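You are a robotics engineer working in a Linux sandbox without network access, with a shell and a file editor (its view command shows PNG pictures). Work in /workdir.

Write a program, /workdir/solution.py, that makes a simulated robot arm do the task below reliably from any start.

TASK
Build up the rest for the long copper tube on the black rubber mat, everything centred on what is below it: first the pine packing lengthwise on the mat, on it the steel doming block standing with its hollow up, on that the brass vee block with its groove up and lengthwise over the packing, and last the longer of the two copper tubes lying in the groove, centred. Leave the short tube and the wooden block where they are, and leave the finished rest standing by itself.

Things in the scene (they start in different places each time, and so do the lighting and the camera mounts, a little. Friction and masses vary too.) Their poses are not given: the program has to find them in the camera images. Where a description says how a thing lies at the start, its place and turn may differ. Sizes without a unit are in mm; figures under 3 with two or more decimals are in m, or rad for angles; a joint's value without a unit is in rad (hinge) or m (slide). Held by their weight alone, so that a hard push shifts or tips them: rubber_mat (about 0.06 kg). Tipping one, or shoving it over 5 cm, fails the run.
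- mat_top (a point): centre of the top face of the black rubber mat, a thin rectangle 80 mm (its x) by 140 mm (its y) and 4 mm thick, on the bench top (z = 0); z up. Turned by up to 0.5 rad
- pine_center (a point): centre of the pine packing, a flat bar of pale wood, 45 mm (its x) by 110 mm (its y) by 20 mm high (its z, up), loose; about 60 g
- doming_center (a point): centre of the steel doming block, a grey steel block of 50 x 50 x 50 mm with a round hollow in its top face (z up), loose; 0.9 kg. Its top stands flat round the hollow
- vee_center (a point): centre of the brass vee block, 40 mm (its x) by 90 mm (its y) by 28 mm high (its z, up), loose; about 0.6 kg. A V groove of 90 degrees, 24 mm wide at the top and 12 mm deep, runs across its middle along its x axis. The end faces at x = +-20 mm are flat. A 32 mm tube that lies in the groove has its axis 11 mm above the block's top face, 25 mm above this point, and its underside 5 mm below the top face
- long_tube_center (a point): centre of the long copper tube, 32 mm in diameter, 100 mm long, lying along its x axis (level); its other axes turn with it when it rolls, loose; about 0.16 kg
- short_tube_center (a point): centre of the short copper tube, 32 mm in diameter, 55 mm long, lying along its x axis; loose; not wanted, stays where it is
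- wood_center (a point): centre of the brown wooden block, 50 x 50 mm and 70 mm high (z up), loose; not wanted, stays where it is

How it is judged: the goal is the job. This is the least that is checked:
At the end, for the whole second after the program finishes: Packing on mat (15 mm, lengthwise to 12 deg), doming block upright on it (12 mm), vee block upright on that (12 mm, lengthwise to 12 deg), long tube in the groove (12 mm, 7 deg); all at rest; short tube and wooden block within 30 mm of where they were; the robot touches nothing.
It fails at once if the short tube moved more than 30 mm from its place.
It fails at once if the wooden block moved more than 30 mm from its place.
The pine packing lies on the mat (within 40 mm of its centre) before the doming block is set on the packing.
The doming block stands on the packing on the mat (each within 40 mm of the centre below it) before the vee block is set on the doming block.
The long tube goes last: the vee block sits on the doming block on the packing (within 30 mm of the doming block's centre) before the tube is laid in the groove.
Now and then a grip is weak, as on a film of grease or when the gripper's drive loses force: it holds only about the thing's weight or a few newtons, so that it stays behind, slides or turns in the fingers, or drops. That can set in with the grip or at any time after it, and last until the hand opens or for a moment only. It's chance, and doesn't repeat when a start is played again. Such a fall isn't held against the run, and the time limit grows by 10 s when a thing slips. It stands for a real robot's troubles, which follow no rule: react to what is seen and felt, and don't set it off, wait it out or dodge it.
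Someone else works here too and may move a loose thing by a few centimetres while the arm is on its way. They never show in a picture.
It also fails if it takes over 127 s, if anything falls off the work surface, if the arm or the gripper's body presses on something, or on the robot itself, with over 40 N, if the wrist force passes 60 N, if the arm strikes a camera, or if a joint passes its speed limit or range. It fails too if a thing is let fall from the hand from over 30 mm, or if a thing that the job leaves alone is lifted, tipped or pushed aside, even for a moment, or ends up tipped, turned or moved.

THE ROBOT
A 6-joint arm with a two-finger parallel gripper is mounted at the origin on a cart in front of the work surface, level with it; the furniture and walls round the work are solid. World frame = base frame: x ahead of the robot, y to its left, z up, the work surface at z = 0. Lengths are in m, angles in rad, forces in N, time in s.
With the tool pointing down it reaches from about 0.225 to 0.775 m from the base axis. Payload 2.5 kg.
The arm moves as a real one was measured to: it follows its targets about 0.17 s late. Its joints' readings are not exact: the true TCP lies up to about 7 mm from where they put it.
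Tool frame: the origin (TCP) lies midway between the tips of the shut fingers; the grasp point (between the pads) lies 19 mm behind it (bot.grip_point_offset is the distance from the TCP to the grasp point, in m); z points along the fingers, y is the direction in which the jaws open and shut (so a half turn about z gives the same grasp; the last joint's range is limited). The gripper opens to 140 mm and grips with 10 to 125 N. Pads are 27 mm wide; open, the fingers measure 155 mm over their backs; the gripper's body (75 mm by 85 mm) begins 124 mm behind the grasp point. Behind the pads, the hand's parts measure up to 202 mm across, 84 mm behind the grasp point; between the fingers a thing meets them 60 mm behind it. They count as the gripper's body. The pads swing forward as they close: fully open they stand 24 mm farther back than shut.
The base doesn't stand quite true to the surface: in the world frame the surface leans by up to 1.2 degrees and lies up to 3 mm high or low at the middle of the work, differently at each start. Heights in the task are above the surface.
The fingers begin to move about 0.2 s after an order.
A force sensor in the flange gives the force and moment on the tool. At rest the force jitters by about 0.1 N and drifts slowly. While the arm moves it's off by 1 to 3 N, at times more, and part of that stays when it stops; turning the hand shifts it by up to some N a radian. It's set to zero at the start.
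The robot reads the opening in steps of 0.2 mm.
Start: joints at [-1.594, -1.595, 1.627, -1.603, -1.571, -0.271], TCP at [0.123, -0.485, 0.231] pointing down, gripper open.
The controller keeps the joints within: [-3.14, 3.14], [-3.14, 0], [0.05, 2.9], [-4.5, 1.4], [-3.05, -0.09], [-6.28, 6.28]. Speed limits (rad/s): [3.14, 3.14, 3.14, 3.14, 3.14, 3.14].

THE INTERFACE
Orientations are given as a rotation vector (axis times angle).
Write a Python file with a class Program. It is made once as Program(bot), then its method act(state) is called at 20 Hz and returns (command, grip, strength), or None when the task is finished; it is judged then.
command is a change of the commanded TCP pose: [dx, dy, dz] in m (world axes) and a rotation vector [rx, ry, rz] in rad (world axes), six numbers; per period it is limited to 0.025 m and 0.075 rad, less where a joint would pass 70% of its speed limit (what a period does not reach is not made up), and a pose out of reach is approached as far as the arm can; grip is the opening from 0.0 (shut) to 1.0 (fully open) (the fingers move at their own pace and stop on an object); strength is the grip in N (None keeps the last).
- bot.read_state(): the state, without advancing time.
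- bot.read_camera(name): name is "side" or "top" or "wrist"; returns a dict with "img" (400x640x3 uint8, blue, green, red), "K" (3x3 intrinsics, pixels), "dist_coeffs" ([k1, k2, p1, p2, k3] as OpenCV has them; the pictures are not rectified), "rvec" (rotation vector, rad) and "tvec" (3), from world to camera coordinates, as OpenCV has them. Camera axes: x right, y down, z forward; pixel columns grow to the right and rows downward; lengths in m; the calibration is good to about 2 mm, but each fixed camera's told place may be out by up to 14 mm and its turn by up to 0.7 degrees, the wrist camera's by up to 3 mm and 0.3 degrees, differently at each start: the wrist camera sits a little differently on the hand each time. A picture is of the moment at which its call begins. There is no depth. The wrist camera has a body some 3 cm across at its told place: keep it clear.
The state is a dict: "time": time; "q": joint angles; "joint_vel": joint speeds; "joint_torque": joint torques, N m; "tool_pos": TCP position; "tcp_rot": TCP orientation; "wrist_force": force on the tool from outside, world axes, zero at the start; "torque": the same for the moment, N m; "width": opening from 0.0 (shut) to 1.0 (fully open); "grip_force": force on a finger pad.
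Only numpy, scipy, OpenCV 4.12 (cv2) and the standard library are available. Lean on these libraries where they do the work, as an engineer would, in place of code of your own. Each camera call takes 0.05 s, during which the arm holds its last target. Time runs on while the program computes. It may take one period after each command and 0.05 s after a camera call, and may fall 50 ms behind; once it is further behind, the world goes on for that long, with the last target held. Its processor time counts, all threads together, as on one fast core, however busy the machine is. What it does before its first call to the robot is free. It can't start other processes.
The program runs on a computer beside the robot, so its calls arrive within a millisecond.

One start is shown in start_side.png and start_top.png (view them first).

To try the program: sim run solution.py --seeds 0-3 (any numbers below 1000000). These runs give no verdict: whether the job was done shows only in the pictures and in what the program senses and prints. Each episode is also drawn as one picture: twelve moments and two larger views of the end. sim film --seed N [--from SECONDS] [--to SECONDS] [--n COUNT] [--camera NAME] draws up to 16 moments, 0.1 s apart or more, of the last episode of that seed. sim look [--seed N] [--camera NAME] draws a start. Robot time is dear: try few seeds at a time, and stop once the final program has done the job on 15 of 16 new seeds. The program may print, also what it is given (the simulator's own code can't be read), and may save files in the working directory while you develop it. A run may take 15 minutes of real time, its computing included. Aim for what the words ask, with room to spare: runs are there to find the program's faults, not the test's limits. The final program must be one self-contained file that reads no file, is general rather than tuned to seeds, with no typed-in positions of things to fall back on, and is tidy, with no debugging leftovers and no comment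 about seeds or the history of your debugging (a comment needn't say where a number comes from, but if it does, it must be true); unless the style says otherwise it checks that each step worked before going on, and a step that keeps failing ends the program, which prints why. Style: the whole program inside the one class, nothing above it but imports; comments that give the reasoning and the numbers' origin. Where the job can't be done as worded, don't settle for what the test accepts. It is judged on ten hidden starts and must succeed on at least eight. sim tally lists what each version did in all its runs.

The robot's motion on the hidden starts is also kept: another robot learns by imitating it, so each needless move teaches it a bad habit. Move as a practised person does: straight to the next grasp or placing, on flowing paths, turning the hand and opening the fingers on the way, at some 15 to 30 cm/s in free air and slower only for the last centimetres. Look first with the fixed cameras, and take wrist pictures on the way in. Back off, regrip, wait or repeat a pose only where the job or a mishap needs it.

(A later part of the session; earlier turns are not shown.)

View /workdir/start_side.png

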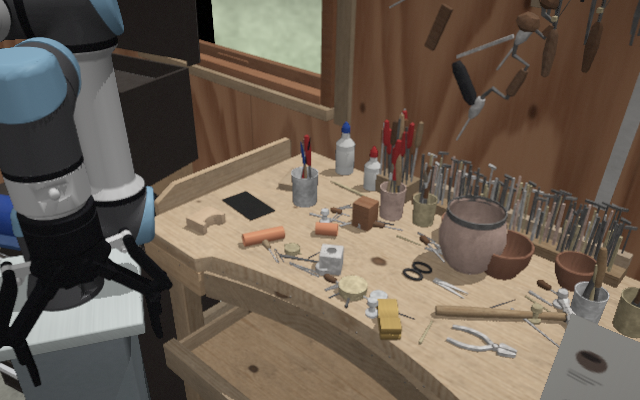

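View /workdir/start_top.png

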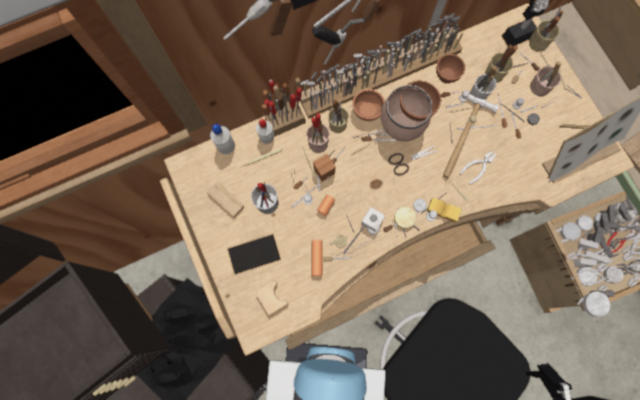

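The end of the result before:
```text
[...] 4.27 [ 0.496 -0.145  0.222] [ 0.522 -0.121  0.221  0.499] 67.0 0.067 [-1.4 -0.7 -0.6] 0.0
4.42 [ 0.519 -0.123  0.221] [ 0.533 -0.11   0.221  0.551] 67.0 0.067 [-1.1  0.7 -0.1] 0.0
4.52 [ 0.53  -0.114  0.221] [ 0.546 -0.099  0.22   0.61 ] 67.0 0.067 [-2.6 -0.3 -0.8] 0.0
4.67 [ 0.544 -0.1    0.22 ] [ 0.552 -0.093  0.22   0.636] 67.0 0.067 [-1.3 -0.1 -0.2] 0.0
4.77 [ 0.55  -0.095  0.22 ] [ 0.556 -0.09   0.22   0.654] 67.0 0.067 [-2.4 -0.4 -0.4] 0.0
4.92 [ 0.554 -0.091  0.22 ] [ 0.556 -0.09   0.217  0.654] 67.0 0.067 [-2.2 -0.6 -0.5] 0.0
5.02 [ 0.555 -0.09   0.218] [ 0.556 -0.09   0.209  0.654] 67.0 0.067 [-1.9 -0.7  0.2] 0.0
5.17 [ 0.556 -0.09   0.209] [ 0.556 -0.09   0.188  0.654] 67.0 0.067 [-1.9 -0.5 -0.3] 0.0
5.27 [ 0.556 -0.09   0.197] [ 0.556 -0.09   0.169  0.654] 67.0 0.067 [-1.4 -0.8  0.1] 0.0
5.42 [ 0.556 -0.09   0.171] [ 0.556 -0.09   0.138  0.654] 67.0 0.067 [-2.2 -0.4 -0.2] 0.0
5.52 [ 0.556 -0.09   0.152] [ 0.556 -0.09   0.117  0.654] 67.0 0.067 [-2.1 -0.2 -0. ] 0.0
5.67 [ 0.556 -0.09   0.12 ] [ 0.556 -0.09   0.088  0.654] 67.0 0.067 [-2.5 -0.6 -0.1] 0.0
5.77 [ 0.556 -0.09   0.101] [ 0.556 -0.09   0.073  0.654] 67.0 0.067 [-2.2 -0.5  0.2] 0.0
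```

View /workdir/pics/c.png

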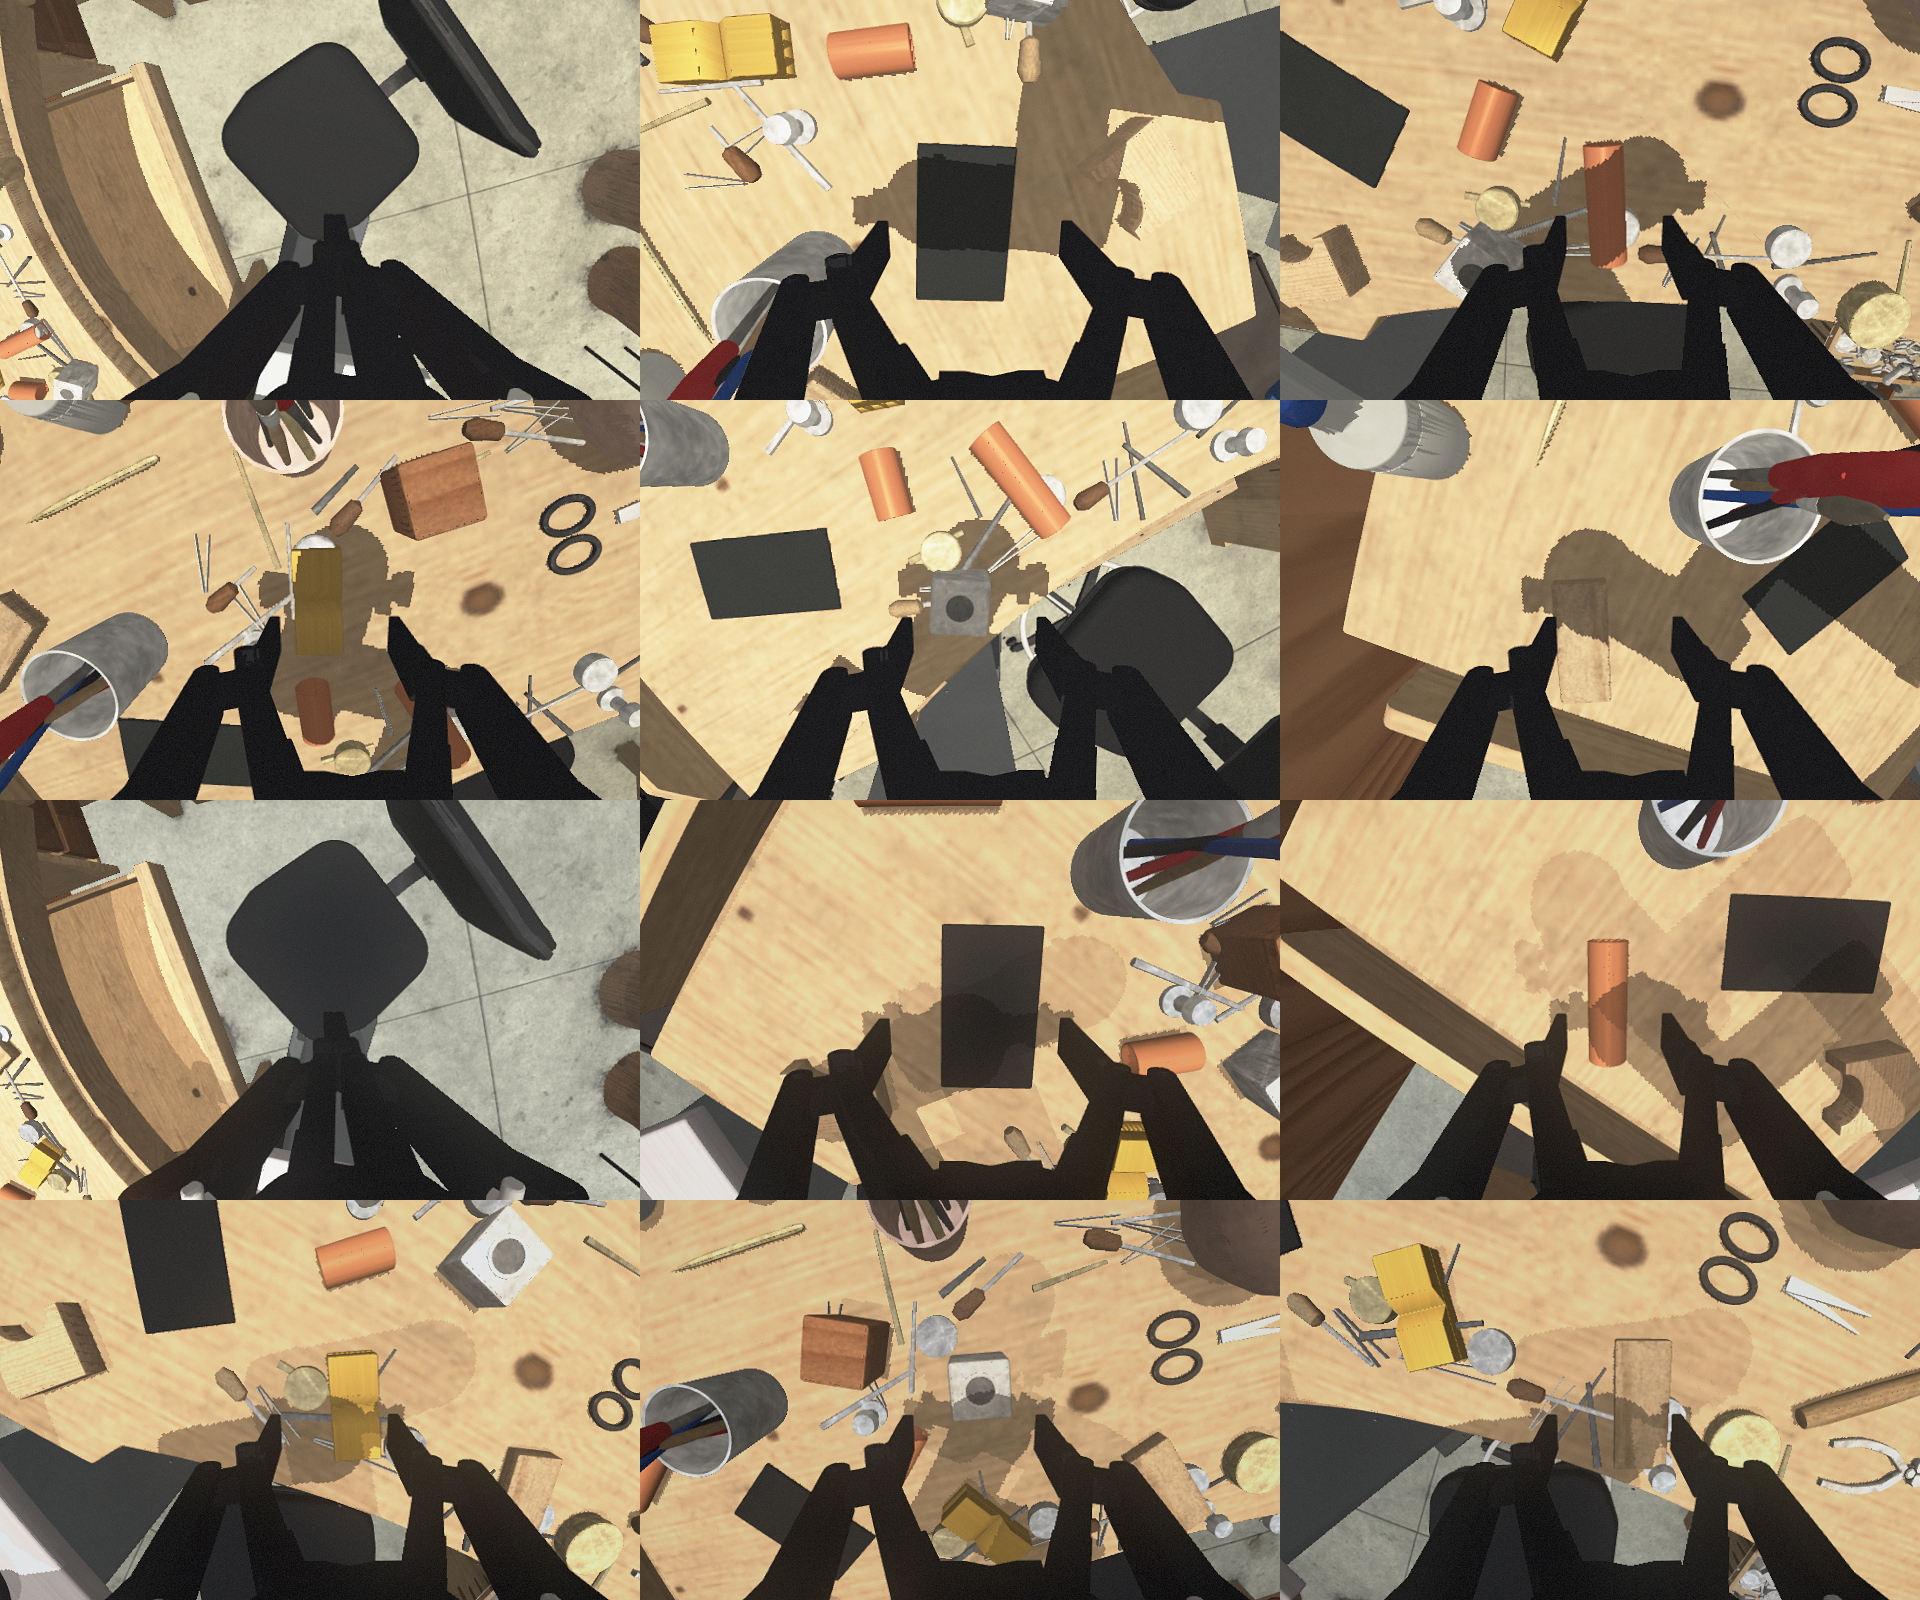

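```bash
cd /workdir; python3 - <<'E'
import pickle,cv2,numpy as np,sys
sys.path.insert(0,'dev')
from coarse import *
ims=[]
for s in (3,4):
    top,o,log,sl=pickle.load(open(f'/workdir/data/fly{s}.pkl','rb'))
    for n in ['pine','dome']:
        L=[l for l in log if l[0]==n]
        for l in L[-10::2]:
            uv=project(cam(l[2]),np.array([o[n][1],o[n][2],.02]))
            im=cv2.getRectSubPix(l[2]['img'],(160,160),tuple(map(float,uv)))
            im=cv2.resize(im,None,fx=2.4,fy=2.4,interpolation=cv2.INTER_CUBIC); cv2.putText(im,str(l[1]['tool_pos'].round(2)),(5,15),0,.5,(0,255,0));ims.append(im)
cv2.imwrite('/workdir/pics/c.png',np.vstack([np.hstack(ims[i:i+5]) for i in range(0,20,5)]))
E
```

View /workdir/pics/c.png

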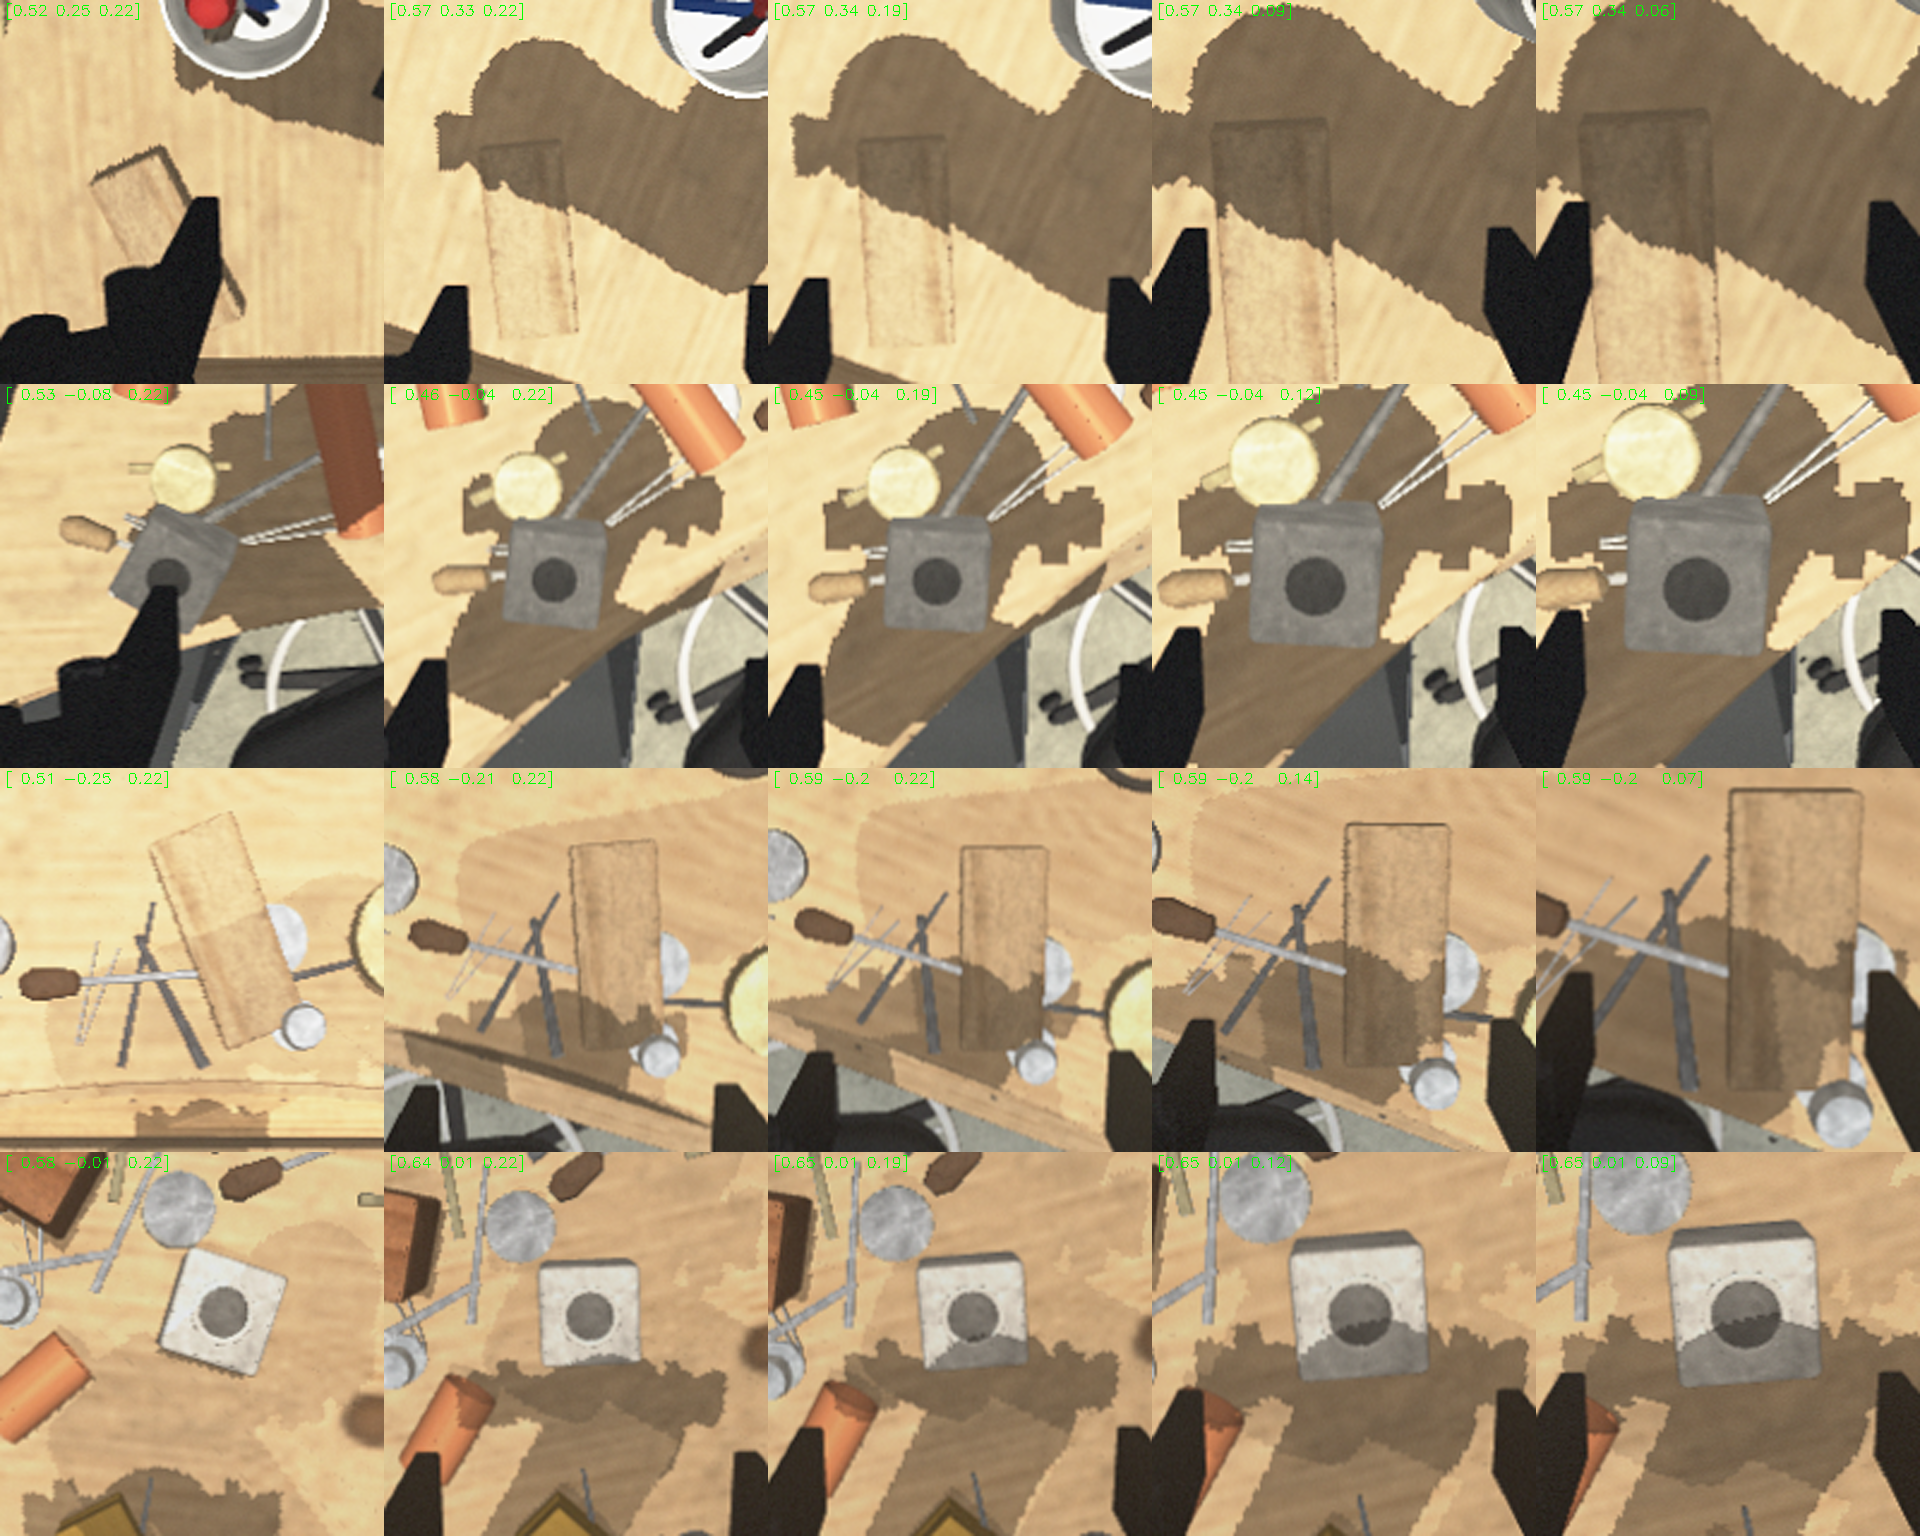

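```bash
cd /workdir; cat > dev/tips.py <<'E'
import sys; sys.path.insert(0,'dev')
from coarse import *
out=[];ims=[]
for s in range(16):
    d=pickle.load(open(f'data/s{s}.pkl','rb')); c=cam(d['wrist']); g=c['img'].max(2)
    m=(g<55)
    r=[]
    for x0,x1 in ((205,240),(430,470)):
        ims.append(cv2.resize(c['img'][210:270,x0-10:x0+50],None,fx=4,fy=4,interpolation=cv2.INTER_NEAREST))
        sub=m[212:275,x0:x1]; top=np.argmax(sub.sum(1)>=4); rows=sub[top+4:top+24]
        e=np.mean([np.nonzero(q)[0][-1 if x0<300 else 0] for q in rows])
        r+=[x0+e,212+top]
    out.append(r)
out=np.array(out); print(out.round(1), out.mean(0), out.std(0), (out[:,2]-out[:,0]).round(1))
st=d['state']; Rt=R.from_rotvec(st['tcp_rot']).as_matrix()
for y in (-.07,.07): print(project(c,st['tool_pos']+Rt@[.0135,y,-.024]))
cv2.imwrite('pics/c.png',np.vstack([np.hstack(ims[i:i+8]) for i in range(0,32,8)]))
top,o,log,sl=pickle.load(open(f'/workdir/data/fly3.pkl','rb'))
print(o['pine'])
for st,c,w in sl:
    if 16.8<st['time']<18.3: print(round(st['time'],2),st['tool_pos'].round(3))
# heights from the side camera, given the plan position
d=pickle.load(open(f'data/s3.pkl','rb')); c=cam(d['side']); im=cv2.resize(c['img'],None,fx=3,fy=3,interpolation=cv2.INTER_CUBIC)
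for x,y in ((.595,.212),(.785,.075),(.40,.385),(.62,.49),(.755,.36),(.80,.235)):
    for z in np.arange(0,.26,.05): cv2.circle(im,tuple((project(c,np.array([x,y,z]))*3+1).astype(int).tolist()),3,(0,255,0),-1)
cv2.imwrite('pics/d.png',im[250:900,400:1500])
E
python3 dev/tips.py
```

View /workdir/pics/c.png

View /workdir/pics/d.png

```text
Traceback (most recent call last):
  File "/workdir/dev/tips.py", line 11, in <module>
    e=np.mean([np.nonzero(q)[0][-1 if x0<300 else 0] for q in rows])
               ~~~~~~~~~~~~~~~~^^^^^^^^^^^^^^^^^^^^^
IndexError: index 0 is out of bounds for axis 0 with size 0
```

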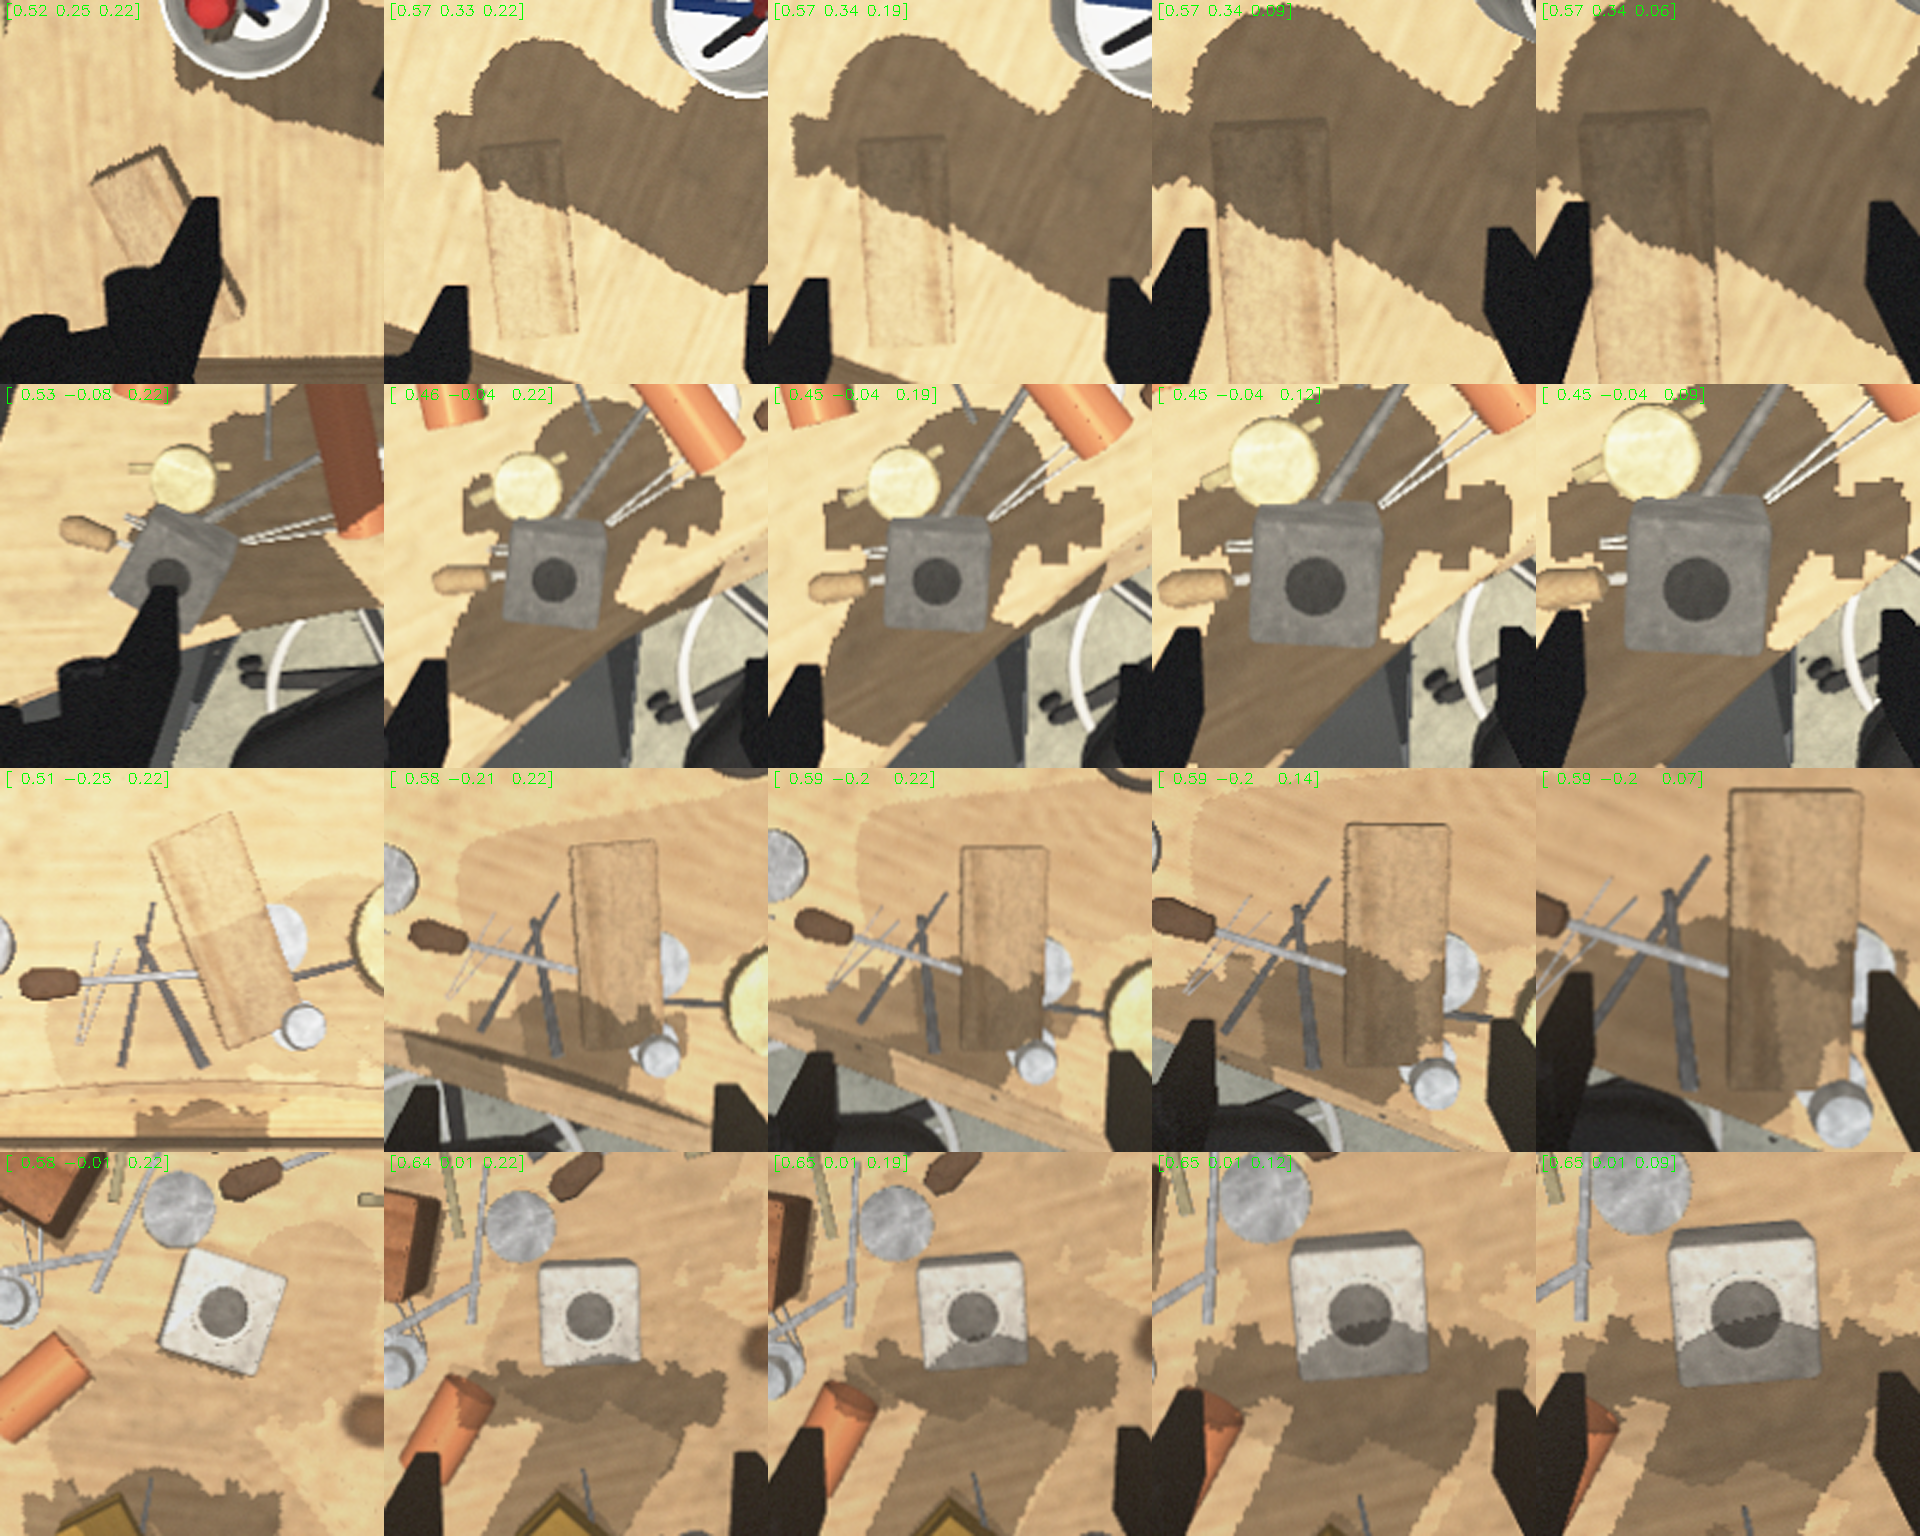

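```text
The path /workdir/pics/d.png does not exist. Please provide a valid path.
```

```bash
cd /workdir; sed -i 's/for q in rows\])/for q in rows if q.any()])/' dev/tips.py; python3 dev/tips.py && python3 -c "
import cv2,numpy as np
a=cv2.imread('pics/c.png');b=cv2.imread('pics/d.png');b=np.pad(b,((0,0),(0,a.shape[1]-b.shape[1]),(0,0)));cv2.imwrite('pics/e.png',np.vstack([a,b]))"
```

View /workdir/pics/e.png

```text
[[227.2 228.  444.6 227. ]
 [223.  227.    nan 212. ]
 [227.7 227.  443.8 228. ]
 [225.6 226.  444.  225. ]
 [227.2 223.  442.2 222. ]
 [227.8 221.  444.2 221. ]
 [226.6 226.  445.8 226. ]
 [225.  226.  442.8 225. ]
 [225.  226.  442.2 227. ]
 [  nan 212.    nan 212. ]
 [224.  227.  439.2 226. ]
 [228.9 228.  444.4 228. ]
 [224.8 224.  443.8 225. ]
 [  nan 272.  446.7 226. ]
 [222.  269.    nan 212. ]
 [  nan 212.  440.  226. ]] [    nan 229.625     nan 223.   ] [        nan 16.19365231         nan  5.5789784 ] [217.4   nan 216.1 218.4 215.  216.3 219.2 217.8 217.3   nan 215.2 215.4
 219.    nan   nan   nan]
[227.63689772 222.1910266 ]
[445.54704096 222.21597997]
(0.7125024795532227, np.float64(0.5703988432675363), np.float64(0.33657157785293557), np.float64(2.4870941840919194))
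16.82 [0.48  0.145 0.22 ]
16.87 [0.478 0.147 0.22 ]
16.92 [0.475 0.148 0.22 ]
17.02 [0.472 0.15  0.22 ]
17.07 [0.471 0.151 0.22 ]
17.12 [0.471 0.151 0.22 ]
17.17 [0.471 0.151 0.218]
17.27 [0.471 0.151 0.212]
17.32 [0.47  0.151 0.208]
17.37 [0.471 0.151 0.203]
17.42 [0.471 0.151 0.195]
17.52 [0.471 0.151 0.176]
17.57 [0.471 0.151 0.168]
17.62 [0.471 0.151 0.159]
17.67 [0.471 0.151 0.147]
17.77 [0.471 0.151 0.123]
17.82 [0.471 0.151 0.113]
17.87 [0.471 0.151 0.103]
17.92 [0.471 0.151 0.093]
18.02 [0.471 0.151 0.073]
18.07 [0.47  0.151 0.066]
18.12 [0.471 0.151 0.06 ]
18.22 [0.47  0.151 0.05 ]
18.27 [0.47  0.151 0.048]
numpy/_core/fromnumeric.py:3860: RuntimeWarning: Mean of empty slice.
  return _methods._mean(a, axis=axis, dtype=dtype,
numpy/_core/_methods.py:144: RuntimeWarning: invalid value encountered in scalar divide
  ret = ret.dtype.type(ret / rcount)
```

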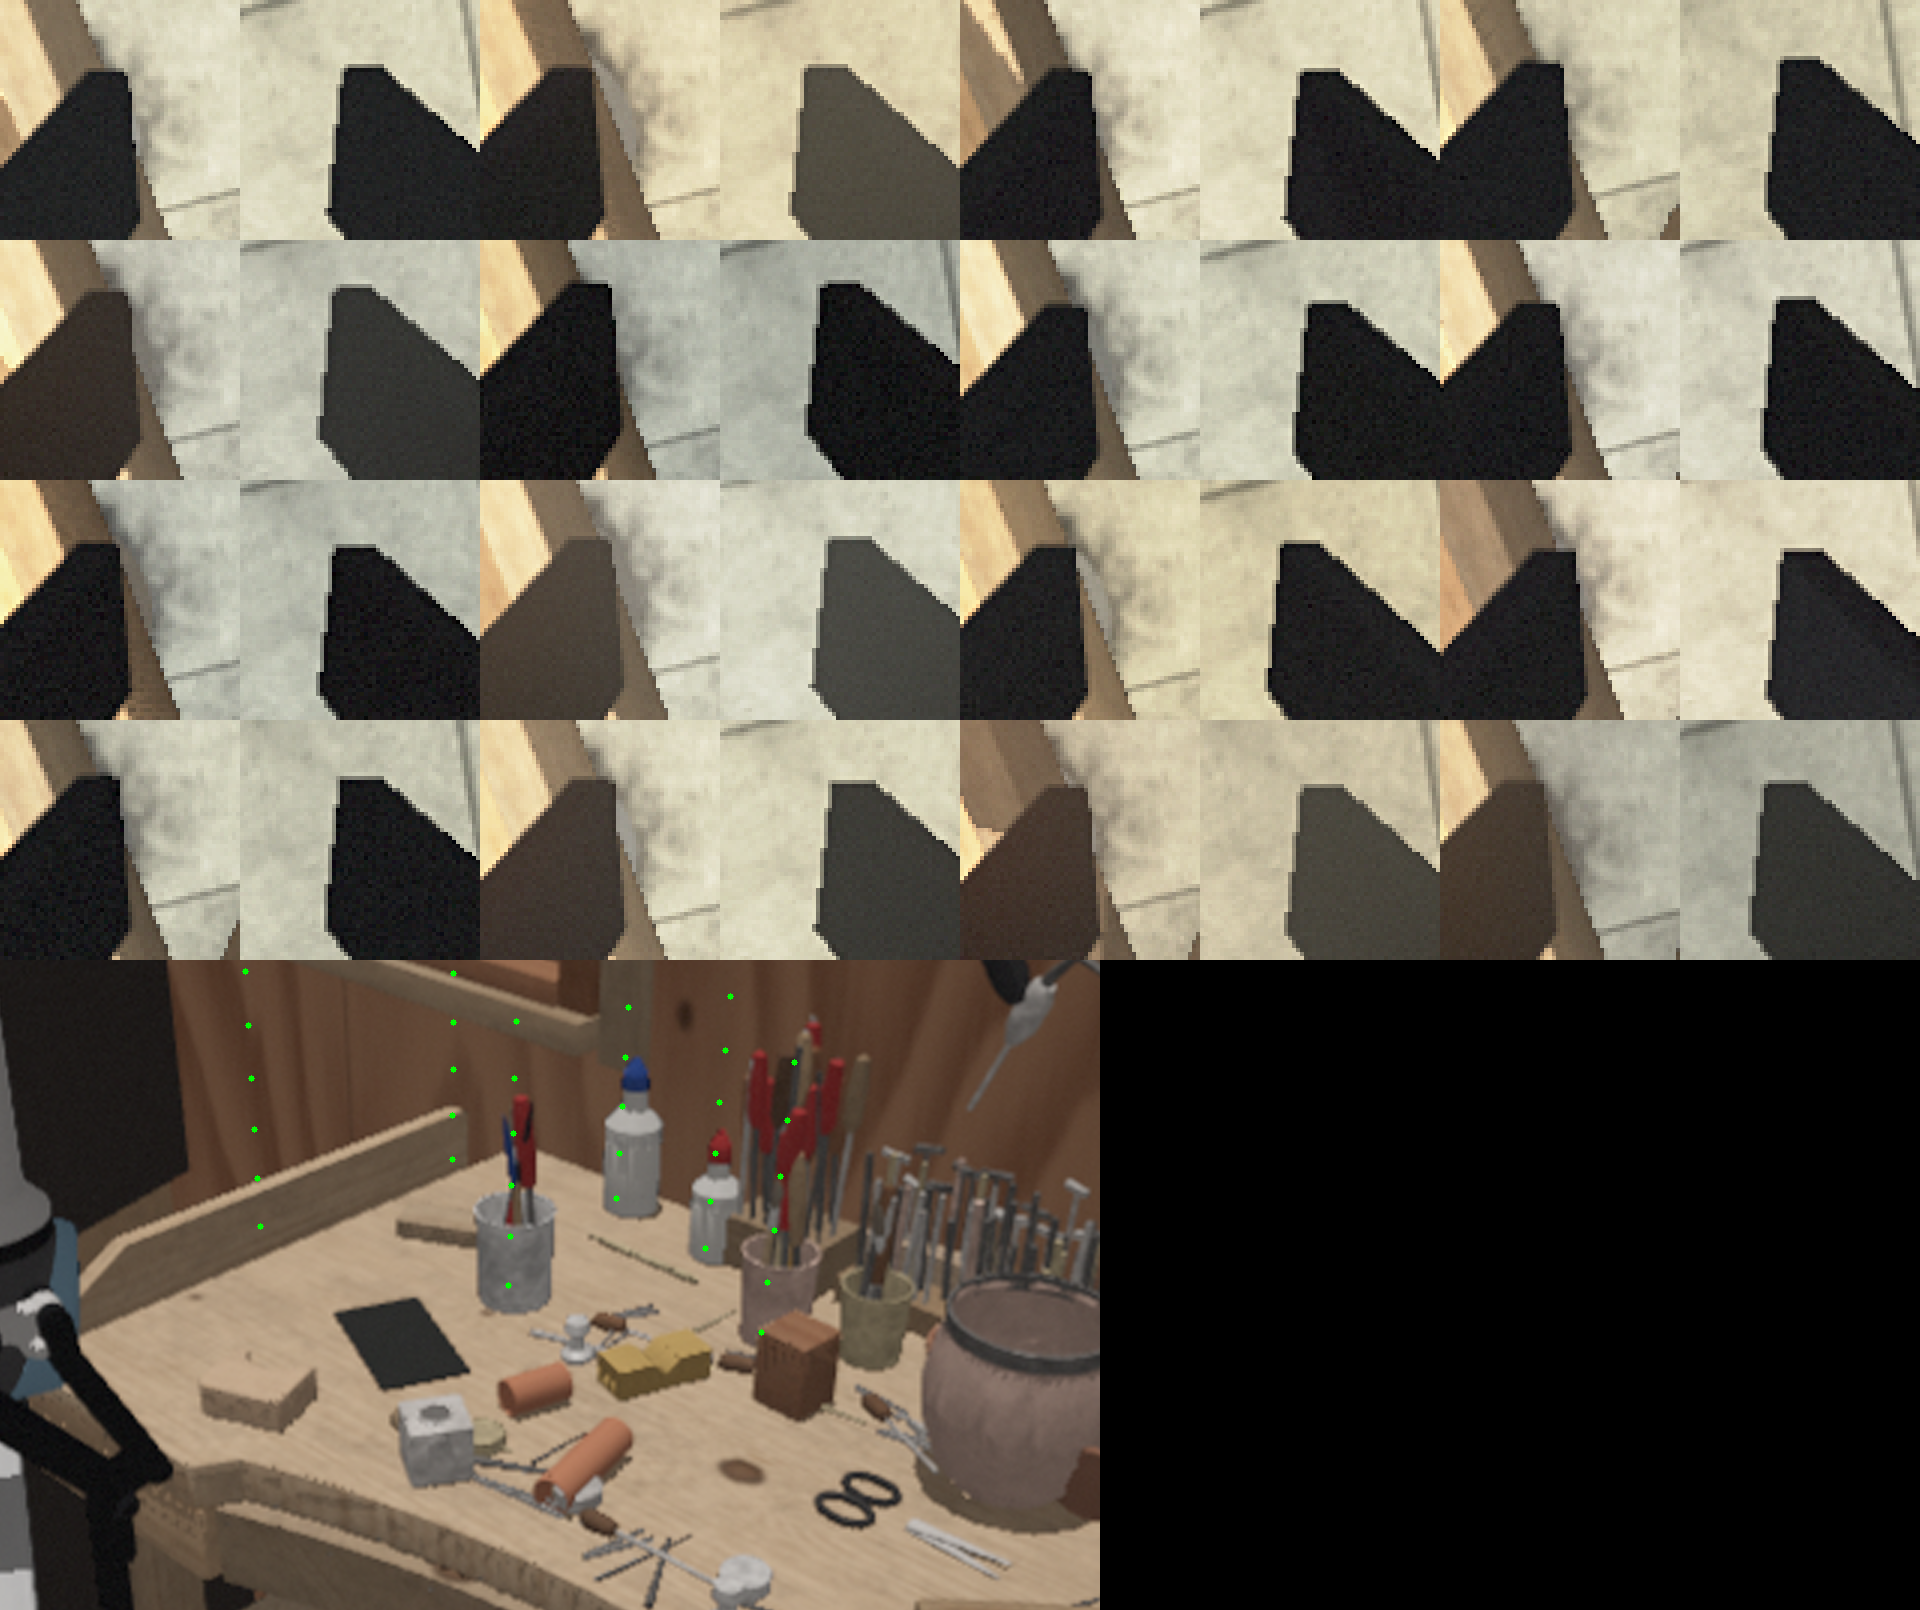

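```bash
cd /workdir; python3 - <<'E'
s=open('dev/fly.py').read()
s=s.replace("s.log.append((s.name,st,s.bot.read_camera('wrist')))","s.log.append((s.name,st,s.bot.read_camera('wrist')))").replace("yield from s.move(s.cmd.copy(),1.6,0,True)","yield from s.move(s.cmd.copy(),.05,.14,True)").replace("i%4==0","i%5==0").replace("yield from s.move(g,.5,w,True)","yield from s.move(g,.2,w,True)")
open('dev/fly.py','w').write(s)
E
for s in 9 14; do sim run dev/fly.py --seeds $s; mv data/fly.pkl data/fly$s.pkl; done
python3 - <<'E'
import pickle,cv2,numpy as np
ims=[]
for s in (9,14):
    top,o,log,sl=pickle.load(open(f'/workdir/data/fly{s}.pkl','rb'))
    for n in ['fingers']+list(o):
        L=[l for l in log if l[0]==n]; ims.append(L[-1][2]['img'])
cv2.imwrite('/workdir/pics/c.png',np.vstack([np.hstack(ims[i:i+3]) for i in range(0,12,3)]))
E
```

View /workdir/pics/c.png

```text
seed 9: ran (25.56 s, 0.16 s of it while the program computed)
  peaks (forces smoothed over 0.04 s; joint_speed as a share of its limit): {'wrist_N': 1.65, 'joint_speed': 0.47}; upsets: ['pine_packing was moved 22 mm at 4.6 s']
  printed:
    t 0.2083
seed 9 drawn, picture: /workdir/pics/film_22_9.png
1 run
seed 14: ran (25.47 s, 0.22 s of it while the program computed)
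  peaks (forces smoothed over 0.04 s; joint_speed as a share of its limit): {'wrist_N': 2.02, 'joint_speed': 0.4}
  printed:
    t 0.2
seed 14 drawn, picture: /workdir/pics/film_23_14.png
1 run
```

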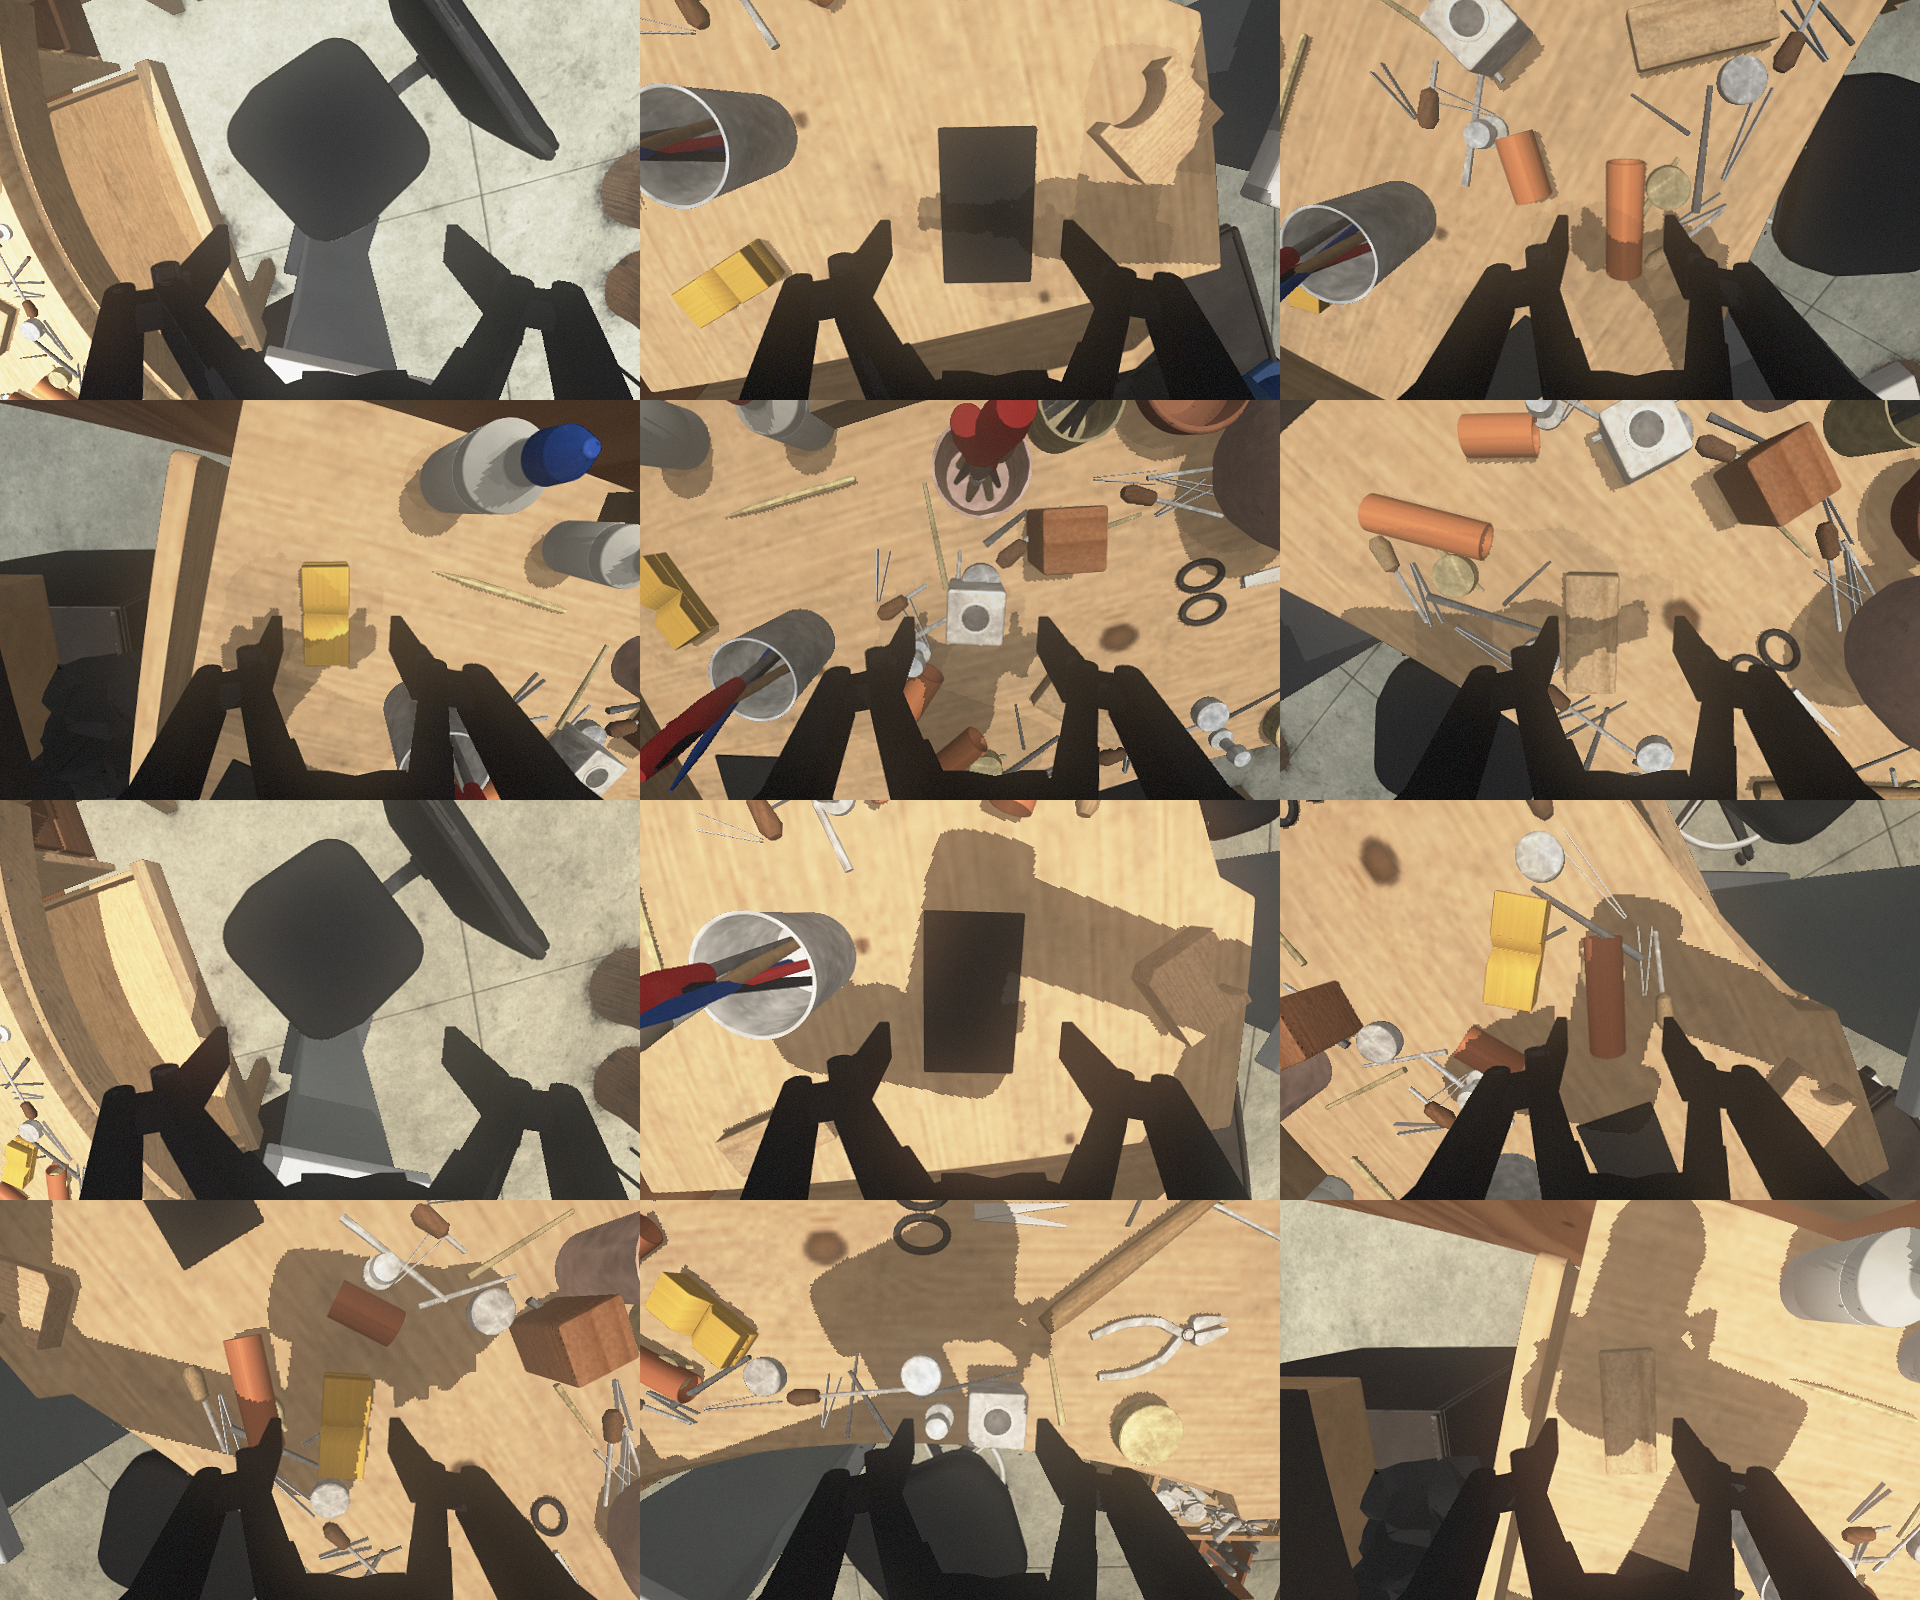

